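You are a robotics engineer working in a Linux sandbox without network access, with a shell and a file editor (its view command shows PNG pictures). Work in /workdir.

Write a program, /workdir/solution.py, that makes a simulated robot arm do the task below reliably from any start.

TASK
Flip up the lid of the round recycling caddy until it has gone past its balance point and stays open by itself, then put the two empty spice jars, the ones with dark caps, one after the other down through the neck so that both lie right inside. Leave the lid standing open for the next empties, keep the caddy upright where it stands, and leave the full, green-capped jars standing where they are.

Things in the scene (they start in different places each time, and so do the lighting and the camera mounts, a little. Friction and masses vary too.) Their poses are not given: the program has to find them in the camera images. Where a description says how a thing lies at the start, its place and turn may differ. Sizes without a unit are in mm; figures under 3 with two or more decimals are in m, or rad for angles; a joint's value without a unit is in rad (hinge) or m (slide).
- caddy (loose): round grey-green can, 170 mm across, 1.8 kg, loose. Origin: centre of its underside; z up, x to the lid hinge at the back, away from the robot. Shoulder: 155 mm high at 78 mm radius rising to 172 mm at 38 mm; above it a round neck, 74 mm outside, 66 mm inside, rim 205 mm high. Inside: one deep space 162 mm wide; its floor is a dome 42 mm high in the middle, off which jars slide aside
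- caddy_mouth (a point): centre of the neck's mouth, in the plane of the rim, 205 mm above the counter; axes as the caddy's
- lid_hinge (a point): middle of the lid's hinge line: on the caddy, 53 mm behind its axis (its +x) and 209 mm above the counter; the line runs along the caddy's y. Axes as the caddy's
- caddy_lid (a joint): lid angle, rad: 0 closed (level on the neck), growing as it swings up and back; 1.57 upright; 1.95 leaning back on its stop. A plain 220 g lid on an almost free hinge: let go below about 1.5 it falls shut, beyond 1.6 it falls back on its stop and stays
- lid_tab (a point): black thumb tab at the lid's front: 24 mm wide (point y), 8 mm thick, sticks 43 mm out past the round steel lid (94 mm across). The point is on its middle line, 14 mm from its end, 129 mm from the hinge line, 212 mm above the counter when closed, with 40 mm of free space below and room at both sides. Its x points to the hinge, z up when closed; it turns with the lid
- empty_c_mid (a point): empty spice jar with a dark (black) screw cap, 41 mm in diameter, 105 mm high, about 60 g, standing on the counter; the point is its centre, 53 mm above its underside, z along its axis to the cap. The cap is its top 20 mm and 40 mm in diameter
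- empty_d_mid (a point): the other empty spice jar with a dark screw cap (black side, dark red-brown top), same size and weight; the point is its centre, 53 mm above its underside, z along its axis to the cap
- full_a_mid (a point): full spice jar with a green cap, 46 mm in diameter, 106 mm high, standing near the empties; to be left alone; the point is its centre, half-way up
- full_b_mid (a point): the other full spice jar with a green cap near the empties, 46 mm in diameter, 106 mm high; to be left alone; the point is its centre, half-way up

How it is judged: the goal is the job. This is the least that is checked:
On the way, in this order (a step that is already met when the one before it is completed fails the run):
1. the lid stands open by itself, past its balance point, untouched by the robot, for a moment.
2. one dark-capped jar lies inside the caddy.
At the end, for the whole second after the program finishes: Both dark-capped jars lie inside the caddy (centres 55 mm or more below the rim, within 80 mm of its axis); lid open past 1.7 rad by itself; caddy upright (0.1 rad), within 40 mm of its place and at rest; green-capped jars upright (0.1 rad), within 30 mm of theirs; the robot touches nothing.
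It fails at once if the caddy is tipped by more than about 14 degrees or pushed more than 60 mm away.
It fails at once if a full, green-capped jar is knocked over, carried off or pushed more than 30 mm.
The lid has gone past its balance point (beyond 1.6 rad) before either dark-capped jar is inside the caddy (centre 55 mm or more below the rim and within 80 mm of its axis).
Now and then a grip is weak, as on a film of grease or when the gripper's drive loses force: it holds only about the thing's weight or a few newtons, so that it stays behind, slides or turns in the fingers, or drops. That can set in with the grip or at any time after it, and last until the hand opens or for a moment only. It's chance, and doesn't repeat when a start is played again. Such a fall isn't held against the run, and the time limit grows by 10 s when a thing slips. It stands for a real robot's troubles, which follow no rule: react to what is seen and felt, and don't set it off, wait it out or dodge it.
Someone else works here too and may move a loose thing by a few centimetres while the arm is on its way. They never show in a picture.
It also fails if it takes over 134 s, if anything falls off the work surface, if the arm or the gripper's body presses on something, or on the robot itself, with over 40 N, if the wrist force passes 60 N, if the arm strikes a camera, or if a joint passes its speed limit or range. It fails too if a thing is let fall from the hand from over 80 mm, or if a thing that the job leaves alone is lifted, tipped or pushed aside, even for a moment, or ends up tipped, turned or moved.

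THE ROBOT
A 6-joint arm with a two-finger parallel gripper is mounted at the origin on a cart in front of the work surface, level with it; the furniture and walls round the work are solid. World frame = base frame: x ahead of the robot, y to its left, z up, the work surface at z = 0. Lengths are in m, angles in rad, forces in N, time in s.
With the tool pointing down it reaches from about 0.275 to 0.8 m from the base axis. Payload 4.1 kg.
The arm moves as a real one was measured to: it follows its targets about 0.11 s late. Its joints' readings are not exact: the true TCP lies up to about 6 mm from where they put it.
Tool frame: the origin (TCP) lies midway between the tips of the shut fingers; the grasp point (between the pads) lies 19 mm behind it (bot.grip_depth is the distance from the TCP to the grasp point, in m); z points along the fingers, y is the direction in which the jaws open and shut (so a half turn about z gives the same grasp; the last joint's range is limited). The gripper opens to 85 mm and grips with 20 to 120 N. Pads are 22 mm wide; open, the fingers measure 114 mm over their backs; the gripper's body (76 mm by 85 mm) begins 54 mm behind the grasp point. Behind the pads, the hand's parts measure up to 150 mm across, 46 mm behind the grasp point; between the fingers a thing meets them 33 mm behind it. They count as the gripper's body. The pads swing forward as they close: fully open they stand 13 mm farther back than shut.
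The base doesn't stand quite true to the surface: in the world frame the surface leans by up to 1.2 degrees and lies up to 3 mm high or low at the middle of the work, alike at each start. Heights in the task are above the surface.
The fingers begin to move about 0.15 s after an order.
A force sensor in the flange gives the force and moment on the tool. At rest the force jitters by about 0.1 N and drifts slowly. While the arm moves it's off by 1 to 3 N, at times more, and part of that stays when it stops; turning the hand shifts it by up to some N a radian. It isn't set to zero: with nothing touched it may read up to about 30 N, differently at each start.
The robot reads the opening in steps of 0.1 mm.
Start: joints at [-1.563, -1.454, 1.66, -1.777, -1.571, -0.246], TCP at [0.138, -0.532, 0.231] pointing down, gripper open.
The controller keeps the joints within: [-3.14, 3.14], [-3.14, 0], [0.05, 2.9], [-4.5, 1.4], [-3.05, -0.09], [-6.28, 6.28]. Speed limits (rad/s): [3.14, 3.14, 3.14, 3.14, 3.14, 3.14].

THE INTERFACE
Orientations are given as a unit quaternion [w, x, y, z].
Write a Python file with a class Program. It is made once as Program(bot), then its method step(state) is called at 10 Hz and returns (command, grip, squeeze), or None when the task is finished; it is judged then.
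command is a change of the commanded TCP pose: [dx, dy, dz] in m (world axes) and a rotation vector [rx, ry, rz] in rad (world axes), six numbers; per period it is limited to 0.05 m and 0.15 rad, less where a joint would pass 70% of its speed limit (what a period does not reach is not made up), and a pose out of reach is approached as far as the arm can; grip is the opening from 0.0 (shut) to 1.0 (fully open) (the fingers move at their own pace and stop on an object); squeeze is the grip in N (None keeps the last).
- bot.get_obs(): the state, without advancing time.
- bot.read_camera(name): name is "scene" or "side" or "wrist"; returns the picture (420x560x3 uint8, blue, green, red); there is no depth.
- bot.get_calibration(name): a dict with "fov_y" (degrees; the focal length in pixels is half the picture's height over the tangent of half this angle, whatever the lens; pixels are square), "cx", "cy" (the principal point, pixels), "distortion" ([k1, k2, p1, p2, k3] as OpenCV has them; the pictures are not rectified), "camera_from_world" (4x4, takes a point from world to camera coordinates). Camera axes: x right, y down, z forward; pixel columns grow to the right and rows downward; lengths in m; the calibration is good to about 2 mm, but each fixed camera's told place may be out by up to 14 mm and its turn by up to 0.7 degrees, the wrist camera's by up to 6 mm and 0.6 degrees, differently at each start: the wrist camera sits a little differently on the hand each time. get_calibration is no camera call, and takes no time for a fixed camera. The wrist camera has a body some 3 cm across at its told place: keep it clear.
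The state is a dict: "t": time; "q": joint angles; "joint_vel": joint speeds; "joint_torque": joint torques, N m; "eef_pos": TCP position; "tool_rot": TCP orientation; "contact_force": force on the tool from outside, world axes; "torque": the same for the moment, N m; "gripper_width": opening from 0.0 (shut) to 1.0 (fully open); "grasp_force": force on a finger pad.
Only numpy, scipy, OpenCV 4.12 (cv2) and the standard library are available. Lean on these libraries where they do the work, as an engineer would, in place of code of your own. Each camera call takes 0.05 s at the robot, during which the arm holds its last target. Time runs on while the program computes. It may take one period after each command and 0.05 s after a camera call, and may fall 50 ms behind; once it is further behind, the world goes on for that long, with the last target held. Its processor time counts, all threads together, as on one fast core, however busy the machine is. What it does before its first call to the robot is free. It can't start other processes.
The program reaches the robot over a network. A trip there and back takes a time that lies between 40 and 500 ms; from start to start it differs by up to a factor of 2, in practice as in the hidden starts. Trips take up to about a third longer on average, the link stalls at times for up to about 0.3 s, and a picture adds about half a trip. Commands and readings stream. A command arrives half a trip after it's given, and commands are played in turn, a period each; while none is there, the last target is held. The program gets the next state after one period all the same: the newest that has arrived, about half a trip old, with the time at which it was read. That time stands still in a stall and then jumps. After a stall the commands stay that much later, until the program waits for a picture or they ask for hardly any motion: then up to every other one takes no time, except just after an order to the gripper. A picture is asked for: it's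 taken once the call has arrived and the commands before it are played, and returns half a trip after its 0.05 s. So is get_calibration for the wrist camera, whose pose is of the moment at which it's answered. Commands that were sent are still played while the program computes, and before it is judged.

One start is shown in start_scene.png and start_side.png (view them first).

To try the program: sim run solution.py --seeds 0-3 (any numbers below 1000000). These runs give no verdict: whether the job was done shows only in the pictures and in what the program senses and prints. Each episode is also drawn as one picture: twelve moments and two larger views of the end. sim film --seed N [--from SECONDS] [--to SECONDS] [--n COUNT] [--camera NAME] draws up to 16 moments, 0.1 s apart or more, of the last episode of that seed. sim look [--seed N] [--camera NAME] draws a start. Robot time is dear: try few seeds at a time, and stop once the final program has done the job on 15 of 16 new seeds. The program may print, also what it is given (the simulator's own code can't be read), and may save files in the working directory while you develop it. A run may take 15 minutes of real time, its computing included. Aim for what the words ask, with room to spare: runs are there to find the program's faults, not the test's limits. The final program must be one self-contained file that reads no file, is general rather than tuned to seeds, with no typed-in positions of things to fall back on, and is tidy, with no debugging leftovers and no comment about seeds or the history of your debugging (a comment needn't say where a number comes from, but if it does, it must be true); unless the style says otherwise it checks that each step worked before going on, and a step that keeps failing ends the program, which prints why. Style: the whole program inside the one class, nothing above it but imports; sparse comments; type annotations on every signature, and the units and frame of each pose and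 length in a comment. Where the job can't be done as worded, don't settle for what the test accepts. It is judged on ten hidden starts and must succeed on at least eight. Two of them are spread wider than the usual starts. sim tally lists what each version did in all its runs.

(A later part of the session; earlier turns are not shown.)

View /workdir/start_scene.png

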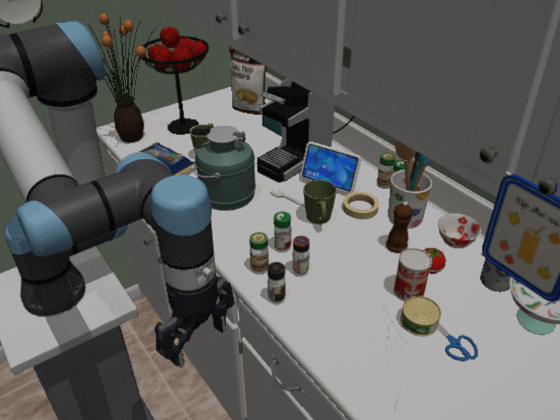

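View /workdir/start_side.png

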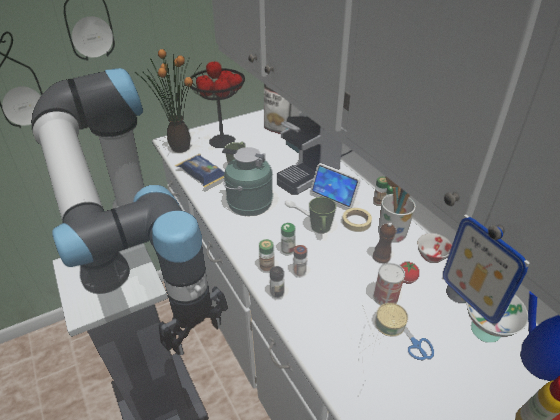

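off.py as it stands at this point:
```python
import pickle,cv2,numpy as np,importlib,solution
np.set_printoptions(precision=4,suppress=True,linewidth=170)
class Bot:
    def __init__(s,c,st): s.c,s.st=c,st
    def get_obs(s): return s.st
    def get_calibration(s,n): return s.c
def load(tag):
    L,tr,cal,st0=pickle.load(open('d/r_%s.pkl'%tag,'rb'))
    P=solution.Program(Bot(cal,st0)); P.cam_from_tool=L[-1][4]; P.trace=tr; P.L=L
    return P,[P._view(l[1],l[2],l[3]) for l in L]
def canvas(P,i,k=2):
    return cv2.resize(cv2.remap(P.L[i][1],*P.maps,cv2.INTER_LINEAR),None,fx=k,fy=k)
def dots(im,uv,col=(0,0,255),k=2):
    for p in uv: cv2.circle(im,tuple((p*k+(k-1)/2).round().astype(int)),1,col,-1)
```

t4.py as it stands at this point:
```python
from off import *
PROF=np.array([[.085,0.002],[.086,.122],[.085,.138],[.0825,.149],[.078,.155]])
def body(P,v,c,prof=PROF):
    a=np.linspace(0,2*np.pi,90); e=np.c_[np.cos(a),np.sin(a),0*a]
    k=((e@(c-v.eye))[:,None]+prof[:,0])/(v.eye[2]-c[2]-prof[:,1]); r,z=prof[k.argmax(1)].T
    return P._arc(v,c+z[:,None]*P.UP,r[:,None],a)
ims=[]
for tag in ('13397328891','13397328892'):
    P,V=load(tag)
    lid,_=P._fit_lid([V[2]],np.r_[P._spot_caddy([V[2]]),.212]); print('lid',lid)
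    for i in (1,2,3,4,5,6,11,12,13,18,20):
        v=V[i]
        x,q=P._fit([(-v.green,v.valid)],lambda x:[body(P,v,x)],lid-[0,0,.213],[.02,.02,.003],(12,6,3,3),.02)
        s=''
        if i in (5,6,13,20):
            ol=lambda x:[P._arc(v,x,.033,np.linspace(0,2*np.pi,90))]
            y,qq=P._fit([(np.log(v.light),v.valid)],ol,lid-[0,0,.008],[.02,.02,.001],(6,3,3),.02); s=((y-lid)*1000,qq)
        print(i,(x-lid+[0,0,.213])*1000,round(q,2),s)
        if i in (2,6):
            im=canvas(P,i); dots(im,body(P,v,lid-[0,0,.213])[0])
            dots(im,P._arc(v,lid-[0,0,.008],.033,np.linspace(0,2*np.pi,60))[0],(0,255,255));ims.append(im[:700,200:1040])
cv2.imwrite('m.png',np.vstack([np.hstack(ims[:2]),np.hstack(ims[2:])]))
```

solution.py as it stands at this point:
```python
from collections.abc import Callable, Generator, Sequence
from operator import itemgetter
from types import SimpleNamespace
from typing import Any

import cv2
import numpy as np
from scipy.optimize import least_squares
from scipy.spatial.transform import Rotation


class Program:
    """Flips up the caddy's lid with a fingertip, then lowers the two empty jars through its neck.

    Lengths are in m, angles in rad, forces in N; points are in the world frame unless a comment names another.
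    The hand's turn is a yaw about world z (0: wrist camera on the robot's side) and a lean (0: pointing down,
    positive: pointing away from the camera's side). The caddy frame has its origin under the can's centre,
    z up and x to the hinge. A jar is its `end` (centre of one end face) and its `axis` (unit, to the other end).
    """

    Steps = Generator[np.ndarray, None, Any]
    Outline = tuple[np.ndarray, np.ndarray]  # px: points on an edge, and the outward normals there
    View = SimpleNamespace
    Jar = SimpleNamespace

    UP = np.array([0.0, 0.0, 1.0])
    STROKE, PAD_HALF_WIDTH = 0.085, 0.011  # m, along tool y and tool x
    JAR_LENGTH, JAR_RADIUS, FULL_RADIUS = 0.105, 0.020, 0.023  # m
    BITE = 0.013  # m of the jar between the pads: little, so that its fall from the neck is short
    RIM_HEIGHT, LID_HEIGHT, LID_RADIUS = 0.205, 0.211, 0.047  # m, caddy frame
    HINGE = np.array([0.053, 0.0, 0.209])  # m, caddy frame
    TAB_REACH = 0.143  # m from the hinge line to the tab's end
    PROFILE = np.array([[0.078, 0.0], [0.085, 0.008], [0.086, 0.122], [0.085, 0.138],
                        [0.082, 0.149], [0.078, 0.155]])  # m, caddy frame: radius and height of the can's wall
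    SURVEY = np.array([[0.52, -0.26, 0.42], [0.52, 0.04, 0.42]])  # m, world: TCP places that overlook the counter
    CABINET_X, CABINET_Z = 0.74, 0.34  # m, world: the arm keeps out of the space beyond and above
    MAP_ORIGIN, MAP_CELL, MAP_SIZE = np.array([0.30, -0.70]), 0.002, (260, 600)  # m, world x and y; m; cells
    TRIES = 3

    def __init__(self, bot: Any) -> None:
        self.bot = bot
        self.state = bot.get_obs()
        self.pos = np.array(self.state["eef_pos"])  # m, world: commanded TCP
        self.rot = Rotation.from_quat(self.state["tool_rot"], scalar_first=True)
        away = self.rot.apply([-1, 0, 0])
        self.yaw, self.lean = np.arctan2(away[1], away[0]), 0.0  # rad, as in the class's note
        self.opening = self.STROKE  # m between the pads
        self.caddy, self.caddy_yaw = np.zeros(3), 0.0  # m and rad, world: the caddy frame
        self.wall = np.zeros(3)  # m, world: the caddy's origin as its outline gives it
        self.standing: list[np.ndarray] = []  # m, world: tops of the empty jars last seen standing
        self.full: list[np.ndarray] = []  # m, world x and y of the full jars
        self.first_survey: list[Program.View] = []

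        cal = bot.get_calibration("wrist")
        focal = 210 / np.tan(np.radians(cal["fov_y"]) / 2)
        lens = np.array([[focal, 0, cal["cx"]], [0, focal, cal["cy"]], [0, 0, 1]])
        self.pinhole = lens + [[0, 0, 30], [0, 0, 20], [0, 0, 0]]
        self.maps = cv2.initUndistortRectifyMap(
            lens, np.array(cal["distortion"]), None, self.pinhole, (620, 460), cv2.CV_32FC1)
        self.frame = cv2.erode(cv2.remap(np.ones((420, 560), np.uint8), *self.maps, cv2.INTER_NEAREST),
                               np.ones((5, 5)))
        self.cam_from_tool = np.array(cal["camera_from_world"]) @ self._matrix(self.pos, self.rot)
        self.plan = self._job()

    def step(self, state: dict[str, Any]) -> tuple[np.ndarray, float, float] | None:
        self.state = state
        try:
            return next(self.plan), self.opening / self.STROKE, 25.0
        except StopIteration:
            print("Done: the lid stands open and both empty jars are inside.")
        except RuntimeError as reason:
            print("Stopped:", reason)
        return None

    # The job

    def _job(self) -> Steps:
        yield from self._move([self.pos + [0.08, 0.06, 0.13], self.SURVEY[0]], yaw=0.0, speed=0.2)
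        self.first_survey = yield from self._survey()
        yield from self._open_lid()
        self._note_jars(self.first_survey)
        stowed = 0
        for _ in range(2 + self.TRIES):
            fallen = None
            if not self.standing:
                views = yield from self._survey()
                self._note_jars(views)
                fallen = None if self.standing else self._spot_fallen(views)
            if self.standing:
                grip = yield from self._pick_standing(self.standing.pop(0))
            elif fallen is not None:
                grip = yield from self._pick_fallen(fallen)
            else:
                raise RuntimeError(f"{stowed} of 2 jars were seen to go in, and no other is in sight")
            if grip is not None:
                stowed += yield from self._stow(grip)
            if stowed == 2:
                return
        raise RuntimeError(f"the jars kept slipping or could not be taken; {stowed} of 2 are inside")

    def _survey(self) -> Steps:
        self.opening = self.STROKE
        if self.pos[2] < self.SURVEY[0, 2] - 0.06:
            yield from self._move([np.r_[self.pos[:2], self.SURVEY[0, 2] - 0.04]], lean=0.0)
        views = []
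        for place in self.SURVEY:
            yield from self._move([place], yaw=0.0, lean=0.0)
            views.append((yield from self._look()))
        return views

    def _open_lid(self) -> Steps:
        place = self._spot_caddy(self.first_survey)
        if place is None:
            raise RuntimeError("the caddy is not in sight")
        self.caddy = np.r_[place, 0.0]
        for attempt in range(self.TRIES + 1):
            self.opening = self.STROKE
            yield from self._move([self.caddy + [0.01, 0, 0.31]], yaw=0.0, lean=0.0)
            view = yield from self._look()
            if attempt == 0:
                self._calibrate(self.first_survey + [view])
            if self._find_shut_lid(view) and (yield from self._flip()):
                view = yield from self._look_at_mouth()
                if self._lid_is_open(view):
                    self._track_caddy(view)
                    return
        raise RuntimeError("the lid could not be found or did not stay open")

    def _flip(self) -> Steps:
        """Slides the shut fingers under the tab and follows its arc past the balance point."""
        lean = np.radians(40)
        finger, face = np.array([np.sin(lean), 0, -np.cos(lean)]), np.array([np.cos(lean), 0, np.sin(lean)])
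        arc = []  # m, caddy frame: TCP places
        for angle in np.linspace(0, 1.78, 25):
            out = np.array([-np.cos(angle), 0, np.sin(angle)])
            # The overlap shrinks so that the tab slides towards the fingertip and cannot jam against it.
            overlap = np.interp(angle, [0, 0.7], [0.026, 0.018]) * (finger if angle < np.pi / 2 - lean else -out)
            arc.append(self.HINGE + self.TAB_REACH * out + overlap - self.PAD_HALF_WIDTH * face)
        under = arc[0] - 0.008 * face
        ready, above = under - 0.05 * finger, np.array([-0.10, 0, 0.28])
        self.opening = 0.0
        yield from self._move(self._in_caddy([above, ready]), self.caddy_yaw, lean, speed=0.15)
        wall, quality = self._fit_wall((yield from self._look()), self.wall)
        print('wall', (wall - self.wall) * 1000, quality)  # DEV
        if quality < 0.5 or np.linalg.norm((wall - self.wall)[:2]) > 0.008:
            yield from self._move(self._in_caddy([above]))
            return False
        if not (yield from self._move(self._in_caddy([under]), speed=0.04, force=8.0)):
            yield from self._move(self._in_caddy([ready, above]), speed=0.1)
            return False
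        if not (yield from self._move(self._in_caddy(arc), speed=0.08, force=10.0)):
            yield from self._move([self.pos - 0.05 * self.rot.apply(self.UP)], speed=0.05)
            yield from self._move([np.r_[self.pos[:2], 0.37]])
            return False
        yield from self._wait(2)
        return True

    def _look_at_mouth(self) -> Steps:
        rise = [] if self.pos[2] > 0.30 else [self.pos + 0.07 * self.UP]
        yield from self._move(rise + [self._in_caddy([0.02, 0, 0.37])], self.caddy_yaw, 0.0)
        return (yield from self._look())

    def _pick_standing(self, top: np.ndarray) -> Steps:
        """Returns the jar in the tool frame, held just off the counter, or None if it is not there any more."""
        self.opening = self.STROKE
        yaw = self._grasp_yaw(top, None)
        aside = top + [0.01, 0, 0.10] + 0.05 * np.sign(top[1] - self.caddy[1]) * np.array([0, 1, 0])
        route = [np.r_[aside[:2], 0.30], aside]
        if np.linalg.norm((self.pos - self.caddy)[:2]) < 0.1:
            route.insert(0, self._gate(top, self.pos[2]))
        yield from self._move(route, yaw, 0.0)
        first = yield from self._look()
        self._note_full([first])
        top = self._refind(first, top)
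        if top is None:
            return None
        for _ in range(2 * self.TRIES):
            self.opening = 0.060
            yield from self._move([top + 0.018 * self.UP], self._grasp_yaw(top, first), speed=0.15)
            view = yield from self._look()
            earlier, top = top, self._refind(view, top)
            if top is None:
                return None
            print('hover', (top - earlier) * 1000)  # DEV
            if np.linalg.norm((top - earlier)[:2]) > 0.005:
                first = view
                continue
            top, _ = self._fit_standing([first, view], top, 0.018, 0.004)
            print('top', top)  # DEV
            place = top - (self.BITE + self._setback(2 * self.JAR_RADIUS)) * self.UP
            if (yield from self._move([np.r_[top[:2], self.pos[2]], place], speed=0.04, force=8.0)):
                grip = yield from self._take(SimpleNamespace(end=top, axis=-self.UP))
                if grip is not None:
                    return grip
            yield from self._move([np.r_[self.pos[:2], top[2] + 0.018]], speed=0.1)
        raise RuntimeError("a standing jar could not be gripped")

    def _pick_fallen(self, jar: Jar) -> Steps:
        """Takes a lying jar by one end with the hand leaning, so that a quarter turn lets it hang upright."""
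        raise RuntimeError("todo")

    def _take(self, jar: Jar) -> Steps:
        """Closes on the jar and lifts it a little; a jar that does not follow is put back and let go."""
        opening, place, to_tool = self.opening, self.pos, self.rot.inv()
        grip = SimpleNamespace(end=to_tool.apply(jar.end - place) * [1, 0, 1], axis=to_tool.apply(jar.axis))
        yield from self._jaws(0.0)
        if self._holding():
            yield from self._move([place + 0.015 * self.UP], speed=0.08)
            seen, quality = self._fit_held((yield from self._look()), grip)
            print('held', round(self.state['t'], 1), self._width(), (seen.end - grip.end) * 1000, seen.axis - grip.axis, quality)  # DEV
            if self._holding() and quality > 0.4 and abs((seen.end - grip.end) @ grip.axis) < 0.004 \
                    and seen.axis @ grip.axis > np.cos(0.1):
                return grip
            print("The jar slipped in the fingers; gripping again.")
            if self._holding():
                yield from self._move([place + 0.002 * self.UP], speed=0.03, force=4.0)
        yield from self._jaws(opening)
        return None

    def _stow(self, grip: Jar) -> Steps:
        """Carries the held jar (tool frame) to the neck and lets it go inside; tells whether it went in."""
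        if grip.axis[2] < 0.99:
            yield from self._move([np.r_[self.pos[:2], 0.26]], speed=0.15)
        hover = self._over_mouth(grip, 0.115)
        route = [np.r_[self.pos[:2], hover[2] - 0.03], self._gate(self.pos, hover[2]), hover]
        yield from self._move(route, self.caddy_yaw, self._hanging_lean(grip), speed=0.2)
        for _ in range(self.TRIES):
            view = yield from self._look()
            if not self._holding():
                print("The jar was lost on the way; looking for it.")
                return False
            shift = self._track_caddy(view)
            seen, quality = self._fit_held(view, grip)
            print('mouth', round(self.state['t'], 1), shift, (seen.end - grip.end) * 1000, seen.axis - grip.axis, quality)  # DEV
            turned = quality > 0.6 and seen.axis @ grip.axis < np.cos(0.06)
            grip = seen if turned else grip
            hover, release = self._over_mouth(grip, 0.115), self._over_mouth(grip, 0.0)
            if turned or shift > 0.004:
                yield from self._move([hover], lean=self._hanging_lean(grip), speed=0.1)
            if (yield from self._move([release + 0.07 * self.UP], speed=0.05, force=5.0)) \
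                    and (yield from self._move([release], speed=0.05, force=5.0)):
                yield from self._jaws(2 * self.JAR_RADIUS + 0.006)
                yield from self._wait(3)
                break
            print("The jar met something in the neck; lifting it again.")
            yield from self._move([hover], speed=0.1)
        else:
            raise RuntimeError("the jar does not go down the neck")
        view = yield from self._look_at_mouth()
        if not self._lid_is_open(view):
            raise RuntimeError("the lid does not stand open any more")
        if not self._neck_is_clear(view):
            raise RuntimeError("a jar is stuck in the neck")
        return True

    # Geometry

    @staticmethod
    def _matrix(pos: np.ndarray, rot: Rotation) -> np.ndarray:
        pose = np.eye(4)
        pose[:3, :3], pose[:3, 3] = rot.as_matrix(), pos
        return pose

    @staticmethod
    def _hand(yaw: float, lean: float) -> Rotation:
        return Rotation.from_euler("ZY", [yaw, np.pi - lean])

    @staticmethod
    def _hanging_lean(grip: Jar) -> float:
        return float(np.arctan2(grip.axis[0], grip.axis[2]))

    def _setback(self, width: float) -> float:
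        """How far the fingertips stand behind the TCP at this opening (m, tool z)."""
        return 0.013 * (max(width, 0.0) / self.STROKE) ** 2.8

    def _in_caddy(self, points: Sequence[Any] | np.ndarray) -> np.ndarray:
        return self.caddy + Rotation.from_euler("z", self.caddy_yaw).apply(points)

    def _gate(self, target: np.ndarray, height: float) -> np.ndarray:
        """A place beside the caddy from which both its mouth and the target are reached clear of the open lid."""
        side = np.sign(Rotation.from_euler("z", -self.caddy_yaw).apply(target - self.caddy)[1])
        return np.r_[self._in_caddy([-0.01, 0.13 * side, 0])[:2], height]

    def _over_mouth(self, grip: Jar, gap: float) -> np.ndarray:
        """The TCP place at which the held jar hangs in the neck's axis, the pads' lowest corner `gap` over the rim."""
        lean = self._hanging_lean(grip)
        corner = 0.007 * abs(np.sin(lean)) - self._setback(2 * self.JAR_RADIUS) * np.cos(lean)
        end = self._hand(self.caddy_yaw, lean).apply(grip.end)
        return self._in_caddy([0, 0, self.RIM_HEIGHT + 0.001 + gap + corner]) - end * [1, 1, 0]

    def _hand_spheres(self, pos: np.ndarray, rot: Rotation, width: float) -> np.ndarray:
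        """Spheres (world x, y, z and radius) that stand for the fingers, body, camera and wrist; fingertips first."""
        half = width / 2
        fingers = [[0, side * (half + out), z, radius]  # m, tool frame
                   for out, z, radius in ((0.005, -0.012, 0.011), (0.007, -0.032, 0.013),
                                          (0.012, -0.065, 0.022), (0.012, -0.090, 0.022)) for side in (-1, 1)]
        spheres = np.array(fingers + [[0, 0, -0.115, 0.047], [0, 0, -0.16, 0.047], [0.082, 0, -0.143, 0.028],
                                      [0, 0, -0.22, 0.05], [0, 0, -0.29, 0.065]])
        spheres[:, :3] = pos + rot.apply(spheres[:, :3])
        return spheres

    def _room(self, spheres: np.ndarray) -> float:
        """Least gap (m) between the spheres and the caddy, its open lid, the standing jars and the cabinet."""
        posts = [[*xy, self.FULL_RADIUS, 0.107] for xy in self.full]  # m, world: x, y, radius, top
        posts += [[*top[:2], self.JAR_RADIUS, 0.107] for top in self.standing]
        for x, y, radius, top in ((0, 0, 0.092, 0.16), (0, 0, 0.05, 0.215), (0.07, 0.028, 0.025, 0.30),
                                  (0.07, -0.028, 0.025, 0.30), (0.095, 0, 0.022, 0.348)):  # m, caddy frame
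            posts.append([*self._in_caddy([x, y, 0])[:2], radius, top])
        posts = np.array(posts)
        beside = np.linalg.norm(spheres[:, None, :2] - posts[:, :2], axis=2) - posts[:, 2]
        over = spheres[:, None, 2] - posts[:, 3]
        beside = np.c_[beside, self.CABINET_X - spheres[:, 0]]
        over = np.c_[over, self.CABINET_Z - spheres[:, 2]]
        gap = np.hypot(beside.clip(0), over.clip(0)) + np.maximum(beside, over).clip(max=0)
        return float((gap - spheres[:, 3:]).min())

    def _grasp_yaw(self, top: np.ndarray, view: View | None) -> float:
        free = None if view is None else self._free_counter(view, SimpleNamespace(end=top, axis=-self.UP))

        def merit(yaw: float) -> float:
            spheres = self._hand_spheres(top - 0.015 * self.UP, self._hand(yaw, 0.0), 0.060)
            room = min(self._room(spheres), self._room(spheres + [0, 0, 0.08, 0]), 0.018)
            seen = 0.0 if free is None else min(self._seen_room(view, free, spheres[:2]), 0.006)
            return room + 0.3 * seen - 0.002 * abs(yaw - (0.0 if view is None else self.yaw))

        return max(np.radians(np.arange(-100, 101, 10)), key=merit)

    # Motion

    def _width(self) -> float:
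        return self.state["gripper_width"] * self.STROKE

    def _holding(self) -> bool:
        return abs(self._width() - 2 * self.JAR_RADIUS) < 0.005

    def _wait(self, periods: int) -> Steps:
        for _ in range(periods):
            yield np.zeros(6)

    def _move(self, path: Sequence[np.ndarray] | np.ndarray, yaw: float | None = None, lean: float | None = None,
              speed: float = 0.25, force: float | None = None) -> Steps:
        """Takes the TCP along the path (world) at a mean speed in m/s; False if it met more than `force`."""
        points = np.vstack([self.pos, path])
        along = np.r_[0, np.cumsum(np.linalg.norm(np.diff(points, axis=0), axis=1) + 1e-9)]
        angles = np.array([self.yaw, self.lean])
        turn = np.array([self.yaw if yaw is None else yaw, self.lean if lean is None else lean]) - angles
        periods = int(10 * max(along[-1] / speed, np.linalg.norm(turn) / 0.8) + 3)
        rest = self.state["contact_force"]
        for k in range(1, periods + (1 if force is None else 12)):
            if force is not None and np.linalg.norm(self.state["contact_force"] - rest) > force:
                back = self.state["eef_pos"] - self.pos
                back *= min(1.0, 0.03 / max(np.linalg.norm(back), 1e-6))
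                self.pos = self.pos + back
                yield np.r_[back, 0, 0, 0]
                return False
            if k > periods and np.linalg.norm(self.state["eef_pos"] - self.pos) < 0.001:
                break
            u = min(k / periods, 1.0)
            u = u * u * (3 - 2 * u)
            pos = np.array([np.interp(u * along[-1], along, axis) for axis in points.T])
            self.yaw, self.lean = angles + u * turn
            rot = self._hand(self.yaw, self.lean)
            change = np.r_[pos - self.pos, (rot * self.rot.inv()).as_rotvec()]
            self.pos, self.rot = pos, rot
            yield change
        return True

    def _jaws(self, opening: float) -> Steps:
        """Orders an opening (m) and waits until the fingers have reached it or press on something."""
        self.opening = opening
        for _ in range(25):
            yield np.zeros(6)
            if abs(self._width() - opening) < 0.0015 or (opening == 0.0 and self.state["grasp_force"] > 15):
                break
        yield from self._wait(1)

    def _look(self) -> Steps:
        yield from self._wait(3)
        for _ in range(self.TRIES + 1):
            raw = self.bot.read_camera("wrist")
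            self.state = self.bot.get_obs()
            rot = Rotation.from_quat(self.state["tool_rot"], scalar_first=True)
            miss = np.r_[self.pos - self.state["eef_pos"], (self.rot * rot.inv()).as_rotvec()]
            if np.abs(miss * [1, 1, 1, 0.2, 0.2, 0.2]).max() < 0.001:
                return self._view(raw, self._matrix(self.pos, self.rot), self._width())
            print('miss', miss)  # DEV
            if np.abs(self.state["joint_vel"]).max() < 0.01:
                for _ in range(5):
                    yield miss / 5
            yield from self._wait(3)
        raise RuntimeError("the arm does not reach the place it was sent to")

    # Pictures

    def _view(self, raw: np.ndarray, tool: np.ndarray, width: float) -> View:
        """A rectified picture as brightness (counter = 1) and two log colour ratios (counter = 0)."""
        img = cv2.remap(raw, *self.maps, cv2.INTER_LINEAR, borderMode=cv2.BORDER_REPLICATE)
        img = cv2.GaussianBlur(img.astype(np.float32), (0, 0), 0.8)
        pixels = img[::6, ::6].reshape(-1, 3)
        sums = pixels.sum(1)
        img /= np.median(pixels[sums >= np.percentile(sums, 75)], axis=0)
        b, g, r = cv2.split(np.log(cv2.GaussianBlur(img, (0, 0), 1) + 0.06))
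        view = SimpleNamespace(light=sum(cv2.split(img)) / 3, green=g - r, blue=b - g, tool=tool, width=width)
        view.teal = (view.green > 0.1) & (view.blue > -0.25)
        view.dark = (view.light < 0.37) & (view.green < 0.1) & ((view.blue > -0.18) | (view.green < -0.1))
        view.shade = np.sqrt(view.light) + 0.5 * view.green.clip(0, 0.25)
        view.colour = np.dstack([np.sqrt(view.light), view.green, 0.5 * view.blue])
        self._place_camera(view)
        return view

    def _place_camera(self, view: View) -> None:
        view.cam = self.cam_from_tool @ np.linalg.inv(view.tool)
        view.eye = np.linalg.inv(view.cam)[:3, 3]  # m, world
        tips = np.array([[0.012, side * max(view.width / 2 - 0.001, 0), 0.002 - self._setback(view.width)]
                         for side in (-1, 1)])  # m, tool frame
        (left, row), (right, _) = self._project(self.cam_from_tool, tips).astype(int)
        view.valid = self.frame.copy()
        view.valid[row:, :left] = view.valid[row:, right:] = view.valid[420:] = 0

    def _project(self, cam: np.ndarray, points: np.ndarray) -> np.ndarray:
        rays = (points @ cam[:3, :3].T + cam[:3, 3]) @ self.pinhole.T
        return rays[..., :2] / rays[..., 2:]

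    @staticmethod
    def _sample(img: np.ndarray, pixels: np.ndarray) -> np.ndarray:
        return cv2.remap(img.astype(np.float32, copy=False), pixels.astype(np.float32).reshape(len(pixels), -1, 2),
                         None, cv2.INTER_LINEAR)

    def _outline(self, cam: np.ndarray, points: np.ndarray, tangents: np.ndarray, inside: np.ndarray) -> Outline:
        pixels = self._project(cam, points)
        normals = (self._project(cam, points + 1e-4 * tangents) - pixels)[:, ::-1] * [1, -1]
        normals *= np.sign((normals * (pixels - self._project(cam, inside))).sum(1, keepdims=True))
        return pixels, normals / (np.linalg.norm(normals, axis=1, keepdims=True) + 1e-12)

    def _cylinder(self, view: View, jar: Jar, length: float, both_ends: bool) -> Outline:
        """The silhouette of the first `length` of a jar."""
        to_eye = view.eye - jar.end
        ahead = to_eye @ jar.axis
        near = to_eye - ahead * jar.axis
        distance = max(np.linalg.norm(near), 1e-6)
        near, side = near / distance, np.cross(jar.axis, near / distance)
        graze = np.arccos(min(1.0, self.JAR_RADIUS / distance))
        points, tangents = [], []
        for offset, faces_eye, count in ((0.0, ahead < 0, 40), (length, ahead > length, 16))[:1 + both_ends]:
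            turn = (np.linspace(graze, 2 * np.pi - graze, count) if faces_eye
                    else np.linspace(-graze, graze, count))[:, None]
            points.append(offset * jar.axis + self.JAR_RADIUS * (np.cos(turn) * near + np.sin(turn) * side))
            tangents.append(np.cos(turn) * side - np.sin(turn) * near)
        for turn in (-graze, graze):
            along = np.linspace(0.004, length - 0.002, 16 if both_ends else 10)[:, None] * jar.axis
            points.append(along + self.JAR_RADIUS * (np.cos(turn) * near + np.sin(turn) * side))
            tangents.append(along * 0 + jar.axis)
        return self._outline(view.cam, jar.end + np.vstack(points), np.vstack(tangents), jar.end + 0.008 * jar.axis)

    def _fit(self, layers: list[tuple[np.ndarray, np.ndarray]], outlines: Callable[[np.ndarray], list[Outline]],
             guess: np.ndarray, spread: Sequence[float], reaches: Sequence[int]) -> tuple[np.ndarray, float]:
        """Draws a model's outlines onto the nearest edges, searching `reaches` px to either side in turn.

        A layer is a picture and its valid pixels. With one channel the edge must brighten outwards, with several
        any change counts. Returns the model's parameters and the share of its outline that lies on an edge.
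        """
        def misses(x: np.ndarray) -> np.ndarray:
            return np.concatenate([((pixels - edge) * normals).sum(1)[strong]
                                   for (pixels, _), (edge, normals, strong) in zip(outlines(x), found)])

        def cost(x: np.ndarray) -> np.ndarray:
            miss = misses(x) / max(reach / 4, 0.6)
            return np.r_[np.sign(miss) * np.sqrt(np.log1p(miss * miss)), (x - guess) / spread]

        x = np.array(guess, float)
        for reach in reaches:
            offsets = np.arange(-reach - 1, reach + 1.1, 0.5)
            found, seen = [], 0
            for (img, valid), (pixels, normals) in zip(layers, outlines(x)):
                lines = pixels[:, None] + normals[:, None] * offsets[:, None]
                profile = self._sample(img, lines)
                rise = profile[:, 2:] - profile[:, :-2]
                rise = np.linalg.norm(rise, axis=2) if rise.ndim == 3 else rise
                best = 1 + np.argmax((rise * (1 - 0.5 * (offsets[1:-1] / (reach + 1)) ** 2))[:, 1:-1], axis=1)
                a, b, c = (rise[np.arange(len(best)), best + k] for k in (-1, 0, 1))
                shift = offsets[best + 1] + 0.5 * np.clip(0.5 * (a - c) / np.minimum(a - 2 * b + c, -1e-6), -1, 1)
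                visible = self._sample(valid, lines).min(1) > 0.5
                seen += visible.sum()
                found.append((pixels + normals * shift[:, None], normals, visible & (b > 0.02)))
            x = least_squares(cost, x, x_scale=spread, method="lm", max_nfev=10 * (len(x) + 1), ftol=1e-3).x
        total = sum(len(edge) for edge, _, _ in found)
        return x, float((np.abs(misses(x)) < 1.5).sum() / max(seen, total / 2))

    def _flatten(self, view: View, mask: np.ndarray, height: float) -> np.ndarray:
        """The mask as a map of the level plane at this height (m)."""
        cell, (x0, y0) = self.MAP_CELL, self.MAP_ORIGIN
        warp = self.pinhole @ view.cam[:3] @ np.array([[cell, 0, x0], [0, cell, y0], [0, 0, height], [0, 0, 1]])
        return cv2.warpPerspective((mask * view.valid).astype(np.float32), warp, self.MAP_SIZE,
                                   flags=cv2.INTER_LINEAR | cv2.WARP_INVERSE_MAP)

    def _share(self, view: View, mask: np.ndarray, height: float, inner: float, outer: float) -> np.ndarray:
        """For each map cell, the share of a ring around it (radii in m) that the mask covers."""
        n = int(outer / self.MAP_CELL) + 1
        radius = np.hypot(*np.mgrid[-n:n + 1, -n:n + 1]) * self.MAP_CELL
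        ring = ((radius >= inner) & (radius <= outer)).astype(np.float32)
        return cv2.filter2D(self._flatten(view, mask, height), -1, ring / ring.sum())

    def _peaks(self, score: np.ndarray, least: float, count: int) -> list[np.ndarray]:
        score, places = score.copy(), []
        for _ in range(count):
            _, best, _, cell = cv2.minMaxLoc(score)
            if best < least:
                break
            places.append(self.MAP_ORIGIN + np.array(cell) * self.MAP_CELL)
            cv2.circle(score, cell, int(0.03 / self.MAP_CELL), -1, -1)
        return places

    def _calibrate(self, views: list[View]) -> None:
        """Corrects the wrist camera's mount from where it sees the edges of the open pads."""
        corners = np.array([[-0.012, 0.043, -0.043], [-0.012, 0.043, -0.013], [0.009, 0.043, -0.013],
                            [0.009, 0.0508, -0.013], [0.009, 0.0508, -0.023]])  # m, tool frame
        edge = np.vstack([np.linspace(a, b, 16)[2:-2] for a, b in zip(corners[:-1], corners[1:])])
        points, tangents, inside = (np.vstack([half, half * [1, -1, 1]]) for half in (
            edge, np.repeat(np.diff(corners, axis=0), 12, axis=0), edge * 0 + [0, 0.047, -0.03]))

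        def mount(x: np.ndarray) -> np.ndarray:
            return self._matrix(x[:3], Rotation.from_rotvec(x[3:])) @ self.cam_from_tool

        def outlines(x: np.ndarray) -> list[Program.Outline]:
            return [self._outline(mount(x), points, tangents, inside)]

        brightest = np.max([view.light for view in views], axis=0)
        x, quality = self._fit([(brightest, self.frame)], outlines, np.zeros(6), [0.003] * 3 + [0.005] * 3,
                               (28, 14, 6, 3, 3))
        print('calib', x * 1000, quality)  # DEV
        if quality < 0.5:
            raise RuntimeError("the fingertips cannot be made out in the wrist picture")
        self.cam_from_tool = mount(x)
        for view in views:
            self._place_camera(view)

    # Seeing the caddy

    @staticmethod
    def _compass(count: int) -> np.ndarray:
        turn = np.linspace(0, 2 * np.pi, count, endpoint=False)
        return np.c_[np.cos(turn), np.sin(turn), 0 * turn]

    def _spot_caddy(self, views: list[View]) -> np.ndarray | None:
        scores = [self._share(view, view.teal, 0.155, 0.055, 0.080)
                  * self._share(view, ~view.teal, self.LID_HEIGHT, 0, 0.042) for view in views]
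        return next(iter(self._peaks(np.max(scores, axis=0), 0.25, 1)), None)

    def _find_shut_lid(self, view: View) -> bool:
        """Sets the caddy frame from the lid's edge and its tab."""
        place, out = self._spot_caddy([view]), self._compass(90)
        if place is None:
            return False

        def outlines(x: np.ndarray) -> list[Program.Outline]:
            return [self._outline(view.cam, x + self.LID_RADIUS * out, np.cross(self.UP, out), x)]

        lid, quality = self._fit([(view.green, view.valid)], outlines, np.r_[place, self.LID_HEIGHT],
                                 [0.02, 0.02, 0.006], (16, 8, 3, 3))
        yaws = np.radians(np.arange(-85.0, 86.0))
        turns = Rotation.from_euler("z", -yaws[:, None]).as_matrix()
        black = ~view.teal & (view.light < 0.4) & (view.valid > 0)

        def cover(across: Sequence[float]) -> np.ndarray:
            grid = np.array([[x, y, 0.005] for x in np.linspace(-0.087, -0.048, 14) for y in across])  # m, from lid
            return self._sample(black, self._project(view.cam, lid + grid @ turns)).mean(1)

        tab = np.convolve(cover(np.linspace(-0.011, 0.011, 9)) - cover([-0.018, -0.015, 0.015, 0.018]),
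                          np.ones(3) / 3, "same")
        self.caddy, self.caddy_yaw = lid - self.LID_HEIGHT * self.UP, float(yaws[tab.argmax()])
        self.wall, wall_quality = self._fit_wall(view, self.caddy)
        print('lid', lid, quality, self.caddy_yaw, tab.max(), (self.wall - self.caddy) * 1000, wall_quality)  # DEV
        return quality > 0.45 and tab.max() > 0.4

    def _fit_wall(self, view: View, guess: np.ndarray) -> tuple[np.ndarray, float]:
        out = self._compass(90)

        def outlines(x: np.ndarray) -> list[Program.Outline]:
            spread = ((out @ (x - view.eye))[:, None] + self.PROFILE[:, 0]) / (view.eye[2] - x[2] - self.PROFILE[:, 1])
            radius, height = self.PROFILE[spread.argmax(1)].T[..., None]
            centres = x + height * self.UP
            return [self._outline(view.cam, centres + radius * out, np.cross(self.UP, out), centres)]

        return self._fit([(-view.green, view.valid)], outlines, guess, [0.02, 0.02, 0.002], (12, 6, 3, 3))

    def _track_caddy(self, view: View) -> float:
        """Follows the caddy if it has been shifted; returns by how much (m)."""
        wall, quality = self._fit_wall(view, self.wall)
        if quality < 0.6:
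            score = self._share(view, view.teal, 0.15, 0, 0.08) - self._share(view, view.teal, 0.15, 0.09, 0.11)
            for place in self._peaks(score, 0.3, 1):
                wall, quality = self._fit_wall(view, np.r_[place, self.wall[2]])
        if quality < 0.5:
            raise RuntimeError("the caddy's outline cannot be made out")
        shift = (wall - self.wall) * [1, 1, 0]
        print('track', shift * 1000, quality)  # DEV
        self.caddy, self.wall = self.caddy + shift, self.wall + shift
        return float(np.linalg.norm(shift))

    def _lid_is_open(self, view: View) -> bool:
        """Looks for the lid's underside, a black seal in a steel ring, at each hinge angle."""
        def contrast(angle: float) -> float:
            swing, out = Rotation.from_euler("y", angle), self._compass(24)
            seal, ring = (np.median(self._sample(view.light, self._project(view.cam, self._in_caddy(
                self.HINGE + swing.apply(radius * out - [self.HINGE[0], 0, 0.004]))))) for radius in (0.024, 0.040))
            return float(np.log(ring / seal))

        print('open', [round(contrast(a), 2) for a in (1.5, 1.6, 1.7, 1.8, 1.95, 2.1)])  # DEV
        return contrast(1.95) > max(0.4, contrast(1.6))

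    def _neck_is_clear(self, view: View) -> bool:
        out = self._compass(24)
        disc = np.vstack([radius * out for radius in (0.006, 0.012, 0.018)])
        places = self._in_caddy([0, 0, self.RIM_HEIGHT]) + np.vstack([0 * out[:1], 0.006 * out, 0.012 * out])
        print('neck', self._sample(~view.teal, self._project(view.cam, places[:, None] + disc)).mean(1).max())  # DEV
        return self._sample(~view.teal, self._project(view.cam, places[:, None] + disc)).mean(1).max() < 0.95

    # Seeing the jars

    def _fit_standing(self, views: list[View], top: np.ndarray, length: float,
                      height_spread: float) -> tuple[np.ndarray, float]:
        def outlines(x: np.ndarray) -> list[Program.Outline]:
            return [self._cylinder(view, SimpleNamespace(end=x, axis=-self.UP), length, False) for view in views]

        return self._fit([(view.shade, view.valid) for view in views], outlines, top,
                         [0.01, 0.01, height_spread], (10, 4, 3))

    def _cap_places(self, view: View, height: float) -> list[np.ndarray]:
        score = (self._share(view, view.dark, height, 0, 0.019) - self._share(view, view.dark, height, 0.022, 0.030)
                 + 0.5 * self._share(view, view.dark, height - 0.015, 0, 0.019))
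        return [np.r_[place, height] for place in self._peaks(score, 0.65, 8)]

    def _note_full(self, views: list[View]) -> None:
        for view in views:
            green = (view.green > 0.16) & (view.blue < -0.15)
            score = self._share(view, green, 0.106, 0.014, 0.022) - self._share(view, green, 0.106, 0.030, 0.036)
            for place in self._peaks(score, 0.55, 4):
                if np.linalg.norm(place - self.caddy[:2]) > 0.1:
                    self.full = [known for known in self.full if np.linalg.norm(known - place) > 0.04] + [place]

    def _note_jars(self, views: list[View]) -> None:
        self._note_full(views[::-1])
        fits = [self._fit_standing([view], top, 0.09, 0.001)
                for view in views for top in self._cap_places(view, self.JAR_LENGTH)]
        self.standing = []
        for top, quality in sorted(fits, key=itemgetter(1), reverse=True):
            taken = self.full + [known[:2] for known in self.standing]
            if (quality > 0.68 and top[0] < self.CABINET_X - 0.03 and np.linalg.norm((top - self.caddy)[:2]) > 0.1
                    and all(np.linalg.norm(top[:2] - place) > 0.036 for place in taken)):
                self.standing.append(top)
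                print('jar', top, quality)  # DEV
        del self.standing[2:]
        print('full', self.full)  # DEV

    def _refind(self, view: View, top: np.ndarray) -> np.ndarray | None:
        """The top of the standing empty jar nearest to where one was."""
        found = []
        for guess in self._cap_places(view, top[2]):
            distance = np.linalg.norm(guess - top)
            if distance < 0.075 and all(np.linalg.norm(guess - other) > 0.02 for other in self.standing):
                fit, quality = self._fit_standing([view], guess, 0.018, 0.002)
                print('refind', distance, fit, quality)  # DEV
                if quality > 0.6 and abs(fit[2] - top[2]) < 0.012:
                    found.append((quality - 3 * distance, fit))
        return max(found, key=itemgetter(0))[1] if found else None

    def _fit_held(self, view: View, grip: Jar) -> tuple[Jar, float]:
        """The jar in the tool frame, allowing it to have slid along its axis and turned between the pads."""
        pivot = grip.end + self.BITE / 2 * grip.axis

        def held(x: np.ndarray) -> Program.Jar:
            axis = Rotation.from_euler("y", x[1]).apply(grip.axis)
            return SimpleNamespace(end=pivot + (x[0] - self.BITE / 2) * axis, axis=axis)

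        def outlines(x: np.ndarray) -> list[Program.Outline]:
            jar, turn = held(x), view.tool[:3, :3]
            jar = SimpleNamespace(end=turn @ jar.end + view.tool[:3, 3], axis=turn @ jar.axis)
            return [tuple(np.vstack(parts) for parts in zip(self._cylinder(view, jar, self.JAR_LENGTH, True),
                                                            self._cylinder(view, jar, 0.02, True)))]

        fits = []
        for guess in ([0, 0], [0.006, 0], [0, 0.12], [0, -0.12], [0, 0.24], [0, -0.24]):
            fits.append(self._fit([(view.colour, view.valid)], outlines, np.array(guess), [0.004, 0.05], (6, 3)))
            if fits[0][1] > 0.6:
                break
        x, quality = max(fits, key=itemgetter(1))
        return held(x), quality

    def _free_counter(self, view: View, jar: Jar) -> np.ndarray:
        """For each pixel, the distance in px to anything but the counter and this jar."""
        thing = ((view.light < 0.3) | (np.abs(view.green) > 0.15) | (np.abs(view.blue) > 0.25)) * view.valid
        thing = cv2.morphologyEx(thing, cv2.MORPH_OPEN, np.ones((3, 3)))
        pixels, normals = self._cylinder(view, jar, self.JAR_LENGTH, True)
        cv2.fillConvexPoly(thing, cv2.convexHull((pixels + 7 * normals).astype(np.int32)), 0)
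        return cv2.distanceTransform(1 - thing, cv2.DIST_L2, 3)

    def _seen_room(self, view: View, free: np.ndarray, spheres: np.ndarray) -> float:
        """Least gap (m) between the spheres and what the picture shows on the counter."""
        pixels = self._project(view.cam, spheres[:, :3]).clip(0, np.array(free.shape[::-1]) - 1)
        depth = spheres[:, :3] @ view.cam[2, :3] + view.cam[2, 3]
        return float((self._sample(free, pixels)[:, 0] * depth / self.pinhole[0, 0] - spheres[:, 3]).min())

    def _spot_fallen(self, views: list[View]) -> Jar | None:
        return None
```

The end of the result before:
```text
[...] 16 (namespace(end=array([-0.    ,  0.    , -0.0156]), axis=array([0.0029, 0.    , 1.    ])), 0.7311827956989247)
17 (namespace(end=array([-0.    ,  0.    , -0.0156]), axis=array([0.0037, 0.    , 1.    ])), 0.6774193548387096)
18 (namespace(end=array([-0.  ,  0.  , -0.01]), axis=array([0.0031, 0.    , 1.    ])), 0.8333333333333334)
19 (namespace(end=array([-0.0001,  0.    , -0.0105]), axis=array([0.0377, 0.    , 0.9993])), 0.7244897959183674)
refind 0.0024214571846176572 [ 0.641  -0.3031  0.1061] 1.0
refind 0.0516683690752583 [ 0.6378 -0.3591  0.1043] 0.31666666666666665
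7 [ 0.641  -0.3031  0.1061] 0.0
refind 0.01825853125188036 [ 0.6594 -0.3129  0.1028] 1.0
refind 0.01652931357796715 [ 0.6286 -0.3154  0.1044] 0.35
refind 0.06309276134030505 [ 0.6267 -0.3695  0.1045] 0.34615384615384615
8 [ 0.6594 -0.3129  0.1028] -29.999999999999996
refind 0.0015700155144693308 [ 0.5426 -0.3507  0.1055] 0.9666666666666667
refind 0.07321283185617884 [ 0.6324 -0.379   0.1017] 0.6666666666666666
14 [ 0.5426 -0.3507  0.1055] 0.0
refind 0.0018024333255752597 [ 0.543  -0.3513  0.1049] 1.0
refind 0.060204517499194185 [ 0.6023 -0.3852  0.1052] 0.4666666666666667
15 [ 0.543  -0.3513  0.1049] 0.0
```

```bash
cd /workdir; python - <<'E'
from off import *
P,V=load('13397328892')
for s,p,o in P.trace:
    if 58.4<s['t']<62.6: print(round(s['t'],1),s['eef_pos'],s['contact_force'].round(1),round(s['gripper_width']*85,1),round(s['grasp_force'],1))
s=open('solution.py').read()
s=s.replace("for radius in (0.006, 0.012, 0.018)])","for radius in (0.012, 0.019)])")
s=s.replace("""            if distance < 0.075 and all(np.linalg.norm(guess - other) > 0.02 for other in self.standing):""","""            if distance < 0.075 and self._vacant(guess):""")
s=s.replace("""            taken = self.full + [known[:2] for known in self.standing]
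            if (quality > 0.68 and top[0] < self.CABINET_X - 0.03 and np.linalg.norm((top - self.caddy)[:2]) > 0.1
                    and all(np.linalg.norm(top[:2] - place) > 0.036 for place in taken)):
""","""            if quality > 0.68 and self._vacant(top):
""")
s=s.replace("""    def _note_full(""","""    def _vacant(self, point: np.ndarray) -> bool:
        \"\"\"Whether a jar could stand here, within the arm's room and apart from all else that is known.\"\"\"
        taken = self.full + [top[:2] for top in self.standing]
        return (point[0] < self.CABINET_X - 0.03 and np.linalg.norm((point - self.caddy)[:2]) > 0.1
                and all(np.linalg.norm(point[:2] - place) > 0.034 for place in taken))

    def _note_full(""")
open('solution.py','w').write(s)
E
cat > drop.py <<'E'
    touched=False; dropped=False
    def _take(self,jar):
        if not self.touched:
            self.touched=True; p=self.pos.copy()
            yield from self._move([jar.end+[0,0,.012]],speed=.1); yield from self._jaws(0.); yield from self._wait(8)
            f0=self.state['contact_force'].copy(); rec=[]
            for i in range(100):
                self.pos=self.pos-[0,0,.0002]; yield np.array([0,0,-.0002,0,0,0])
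                f=(self.state['contact_force']-f0)[2]; rec.append((round(self.state['eef_pos'][2]*1000,1),round(f,1)))
                if f>2.: break
            yield from self._move([jar.end+[0,0,.015]]); print('TOUCH',jar.end[2],np.array(rec[-4:]).tolist())
            yield from self._jaws(.06); yield from self._move([p],speed=.05)
        return (yield from super()._take(jar))
    def _stow(self,grip):
        if not self.dropped:
            self.dropped=True
            yield from self._move([np.r_[self.pos[:2],.24],[.52,self.pos[1],.24]],lean=.3)
            yield from self._jaws(.06); yield from self._wait(10)
            return False
        return (yield from super()._stow(grip))
E
cat solution.py devtail.py drop.py > dev.py; sim run dev.py --seeds 4-6 | grep -v refind
```

```text
58.7 [ 0.543  -0.3511  0.1191] [-2.8 -2.  -7.7] 39.3 25.3
58.8 [ 0.543  -0.3511  0.1191] [-2.8 -1.9 -7.4] 39.3 25.3
59.0 [ 0.543  -0.3511  0.1191] [-2.9 -1.5 -7.5] 39.3 25.3
59.0 [ 0.543  -0.3511  0.1191] [-3.  -2.  -7.5] 39.3 25.3
59.1 [ 0.5429 -0.3511  0.1204] [-3.1 -1.8 -8.1] 39.3 25.3
59.2 [ 0.5429 -0.3511  0.1248] [-3.  -2.4 -7. ] 39.3 25.2
59.3 [ 0.5429 -0.3511  0.1326] [-3.4 -1.8 -7.5] 39.9 8.1
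59.4 [ 0.543  -0.3511  0.1436] [-3.1 -2.1 -8.6] 38.6 26.1
59.5 [ 0.543  -0.3512  0.1588] [-3.7 -2.  -6.8] 38.6 26.1
59.6 [ 0.5431 -0.3512  0.1742] [-3.3 -2.3 -7.8] 38.6 26.1
59.7 [ 0.5431 -0.3513  0.1958] [-3.  -3.1 -8.7] 38.6 26.1
59.8 [ 0.5432 -0.3513  0.213 ] [-2.7 -2.3 -8.4] 38.6 26.1
59.9 [ 0.5425 -0.3498  0.2394] [-2.7 -3.5 -6.4] 38.6 26.1
60.0 [ 0.5365 -0.3362  0.2598] [-1.4 -3.2 -6.2] 38.6 26.1
60.1 [ 0.5258 -0.3114  0.2672] [-3.6 -1.5 -6.1] 38.6 26.1
60.2 [ 0.5167 -0.2904  0.2716] [-2.6 -1.9 -5.8] 38.6 26.1
60.3 [ 0.504  -0.2614  0.2772] [-3.1 -2.1 -8.2] 38.6 26.1
60.4 [ 0.4877 -0.224   0.2844] [-2.1 -2.  -5.8] 38.6 26.1
60.5 [ 0.4744 -0.1936  0.2901] [-4.5 -1.7 -6.9] 38.6 26.1
60.6 [ 0.4599 -0.1605  0.2964] [-1.8 -1.7 -6.3] 38.6 26.1
60.7 [ 0.4467 -0.1303  0.3021] [-3.3 -1.8 -7.3] 38.6 26.1
60.8 [ 0.4337 -0.1005  0.3077] [-3.2 -2.  -6.7] 38.6 26.1
60.9 [ 0.4217 -0.0733  0.3128] [-3.2 -1.1 -7.3] 38.6 26.1
61.0 [ 0.4097 -0.0459  0.3179] [-3.7 -1.8 -7.5] 38.6 26.1
61.1 [ 0.4058 -0.0215  0.3221] [-4.8 -1.4 -6.9] 38.6 26.1
61.2 [ 0.4177 -0.0023  0.3236] [-4.4 -1.2 -7.4] 38.6 26.1
61.3 [0.4358 0.014  0.3237] [-3.9 -0.4 -6.9] 38.6 26.1
61.4 [0.4506 0.0263 0.3235] [-4.1 -1.3 -6.9] 38.6 26.1
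61.5 [0.4692 0.0415 0.3234] [-3.4 -1.4 -6.8] 38.6 26.1
61.6 [0.4836 0.0532 0.3233] [-3.3 -1.5 -7.2] 38.6 26.1
61.7 [0.4933 0.0611 0.3232] [-4.  -0.7 -6.6] 38.6 26.1
61.8 [0.5005 0.067  0.3232] [-3.6 -0.9 -7. ] 38.6 26.1
61.9 [0.5051 0.0708 0.3232] [-3.5 -1.4 -7.4] 38.6 26.1
seed 4: ran (82.14 s, 1.82 s of it while the program computed)
  peaks (forces smoothed over 0.04 s; joint_speed as a share of its limit): {'wrist_N': 9.93, 'joint_speed': 0.47}
  printed:
    calib [ 0.3689 -2.1315  3.9863 -3.9321 -0.6486 -5.1664] 1.0
    lid [0.5761 0.1375 0.2139] 0.8 -0.4188790204786391 0.9215294520060221 [-1.931   0.7204 -2.9895] 0.8
    wall [ 5.9014 -1.0738 -1.1957] 0.7555555555555555
    open [-0.08, -0.2, 0.28, 1.15, 1.21, 1.26]
    track [-0.2475  0.4852 -0.    ] 0.8888888888888888
    jar [ 0.4675 -0.2699  0.1053] 1.0
    jar [ 0.6012 -0.173   0.1052] 1.0
    full [array([ 0.596, -0.362]), array([ 0.464, -0.358])]
    hover [-0.5187  0.5959  0.8615]
    top [ 0.4678 -0.2699  0.1059]
    TOUCH 0.10587292767757907 [[107.6, -0.4], [107.4, -0.4], [107.2, 1.6], [107.2, 3.6]]
    held 36.9 0.03917564402810305 [0.0441 0.     0.0359] [-0.0068  0.     -0.    ] 0.6559139784946236
    hover [ 0.1084  1.18   -1.0014]
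    top [ 0.6016 -0.1711  0.1051]
    held 46.6 0.03917564402810305 [-0.1448  0.     -0.3424] [ 0.0212  0.     -0.0002] 0.6129032258064516
    track [ 0.3606 -0.1199 -0.    ] 0.8045977011494253
    mouth 50.2 0.00037996372824462875 [ 0.0017  0.     -0.316 ] [-0.0002  0.     -0.    ] 0.46236559139784944
    open [-0.04, -0.17, 0.76, 1.06, 1.34, 1.26]
    neck 0.49153647
    jar [ 0.6326 -0.2644  0.1047] 0.7
    full [array([ 0.596, -0.362]), array([ 0.464, -0.358])]
    jar [ 0.6325 -0.2643  0.1047] 0.6833333333333333
    full [array([ 0.596, -0.362]), array([ 0.464, -0.358])]
    jar [ 0.6325 -0.2643  0.1047] 0.7
    full [array([ 0.596, -0.362]), array([ 0.464, -0.358])]
    Stopped: the jars kept slipping or could not be taken; 1 of 2 are inside
    TAG 13933397104 22
seed 5: ran (70.29 s, 1.04 s of it while the program computed)
  peaks (forces smoothed over 0.04 s; joint_speed as a share of its limit): {'wrist_N': 10.36, 'joint_speed': 0.49}
  printed:
    calib [ 2.0828 -4.3984  1.0418 -3.1264 -0.4704  4.2982] 0.9895833333333334
    lid [0.5082 0.0903 0.2138] 0.8 -0.13962634015954636 0.9199257493019103 [-2.3729  0.6059 -2.3593] 0.8333333333333334
    wall [ 7.3214 -0.2522 -2.3426] 0.7111111111111111
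    open [0.4, 0.52, 0.75, 1.79, 1.68, 1.79]
    track [-0.1588  0.1969 -0.    ] 0.9
    jar [ 0.5966 -0.1961  0.1049] 0.9833333333333333
    jar [ 0.5852 -0.4235  0.105 ] 0.95
    full [array([ 0.446, -0.302]), array([ 0.454, -0.224])]
    hover [ 0.493   0.8121 -1.0991]
    top [ 0.5981 -0.196   0.1045]
    TOUCH 0.10453423559666247 [[106.7, 0.7], [106.5, 0.6], [106.3, 0.6], [106.1, 2.1]]
    held 39.8 0.03929806791569087 [ 0.1321  0.     -0.0483] [-0.0202  0.     -0.0002] 0.8064516129032258
    hover [ 0.2513  0.5499 -0.5916]
    top [ 0.5869 -0.4237  0.1041]
    held 51.4 0.03917564402810305 [ 0.0116  0.     -0.1074] [-0.0018  0.     -0.    ] 0.6451612903225806
    track [ 0.3641 -0.1033 -0.    ] 0.8352941176470589
    mouth 56.4 0.00037849064177806053 [ 0.0011  0.     -0.5679] [-0.0002  0.     -0.    ] 0.5806451612903226
    open [0.34, 0.54, 1.55, 1.77, 1.76, 1.77]
    neck 0.7914429
    full [array([ 0.446, -0.302]), array([ 0.454, -0.224])]
    Stopped: 1 of 2 jars were seen to go in, and no other is in sight
    TAG 13933348312 15
seed 6: ran (61.76 s, 0.95 s of it while the program computed)
  peaks (forces smoothed over 0.04 s; joint_speed as a share of its limit): {'wrist_N': 7.14, 'joint_speed': 0.49}
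  printed:
    calib [ 2.283   1.3406 -4.4043 -6.414  -0.7608 -2.668 ] 1.0
    lid [0.548  0.0533 0.2135] 0.8222222222222222 -0.2617993877991494 0.8977192838986714 [-2.0439  0.4523 -3.1968] 0.8333333333333334
    wall [ 4.157  -0.9394  1.4768] 0.7777777777777778
    open [-0.07, 0.17, 0.5, 1.78, 1.73, 1.73]
    track [-0.369   0.2162 -0.    ] 0.8888888888888888
    jar [ 0.597  -0.2739  0.105 ] 0.9833333333333333
    jar [ 0.5639 -0.1776  0.1049] 0.9666666666666667
    full [array([ 0.454, -0.204]), array([ 0.486, -0.388])]
    hover [ 0.2435  1.0123 -0.3924]
    top [ 0.5988 -0.2722  0.1037]
    TOUCH 0.10368146595475707 [[106.2, 0.9], [105.9, 0.6], [105.8, 0.8], [105.6, 2.1]]
    held 36.6 0.03929806791569087 [0.1198 0.     0.0254] [-0.0185  0.     -0.0002] 0.6736842105263158
    hover [-0.1747  0.9503  0.0932]
    top [ 0.5646 -0.177   0.1054]
    held 46.3 0.03917564402810305 [ 0.0159  0.     -0.3259] [-0.0023  0.     -0.    ] 0.6842105263157895
    track [ 0.4968 -0.048  -0.    ] 0.8333333333333334
    mouth 49.5 0.000499108925319177 [ 0.024   0.     -0.8078] [-0.0033  0.     -0.    ] 0.6210526315789474
    open [-0.11, 0.18, 1.63, 1.79, 1.82, 1.77]
    neck 0.6051839
    full [array([ 0.454, -0.204]), array([ 0.486, -0.388])]
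    Stopped: 1 of 2 jars were seen to go in, and no other is in sight
    TAG 13933660582 15
seed 4 drawn, picture: /workdir/pics/film_11_4.png
seed 5 drawn, picture: /workdir/pics/film_11_5.png
seed 6 drawn, picture: /workdir/pics/film_11_6.png
3 run
```

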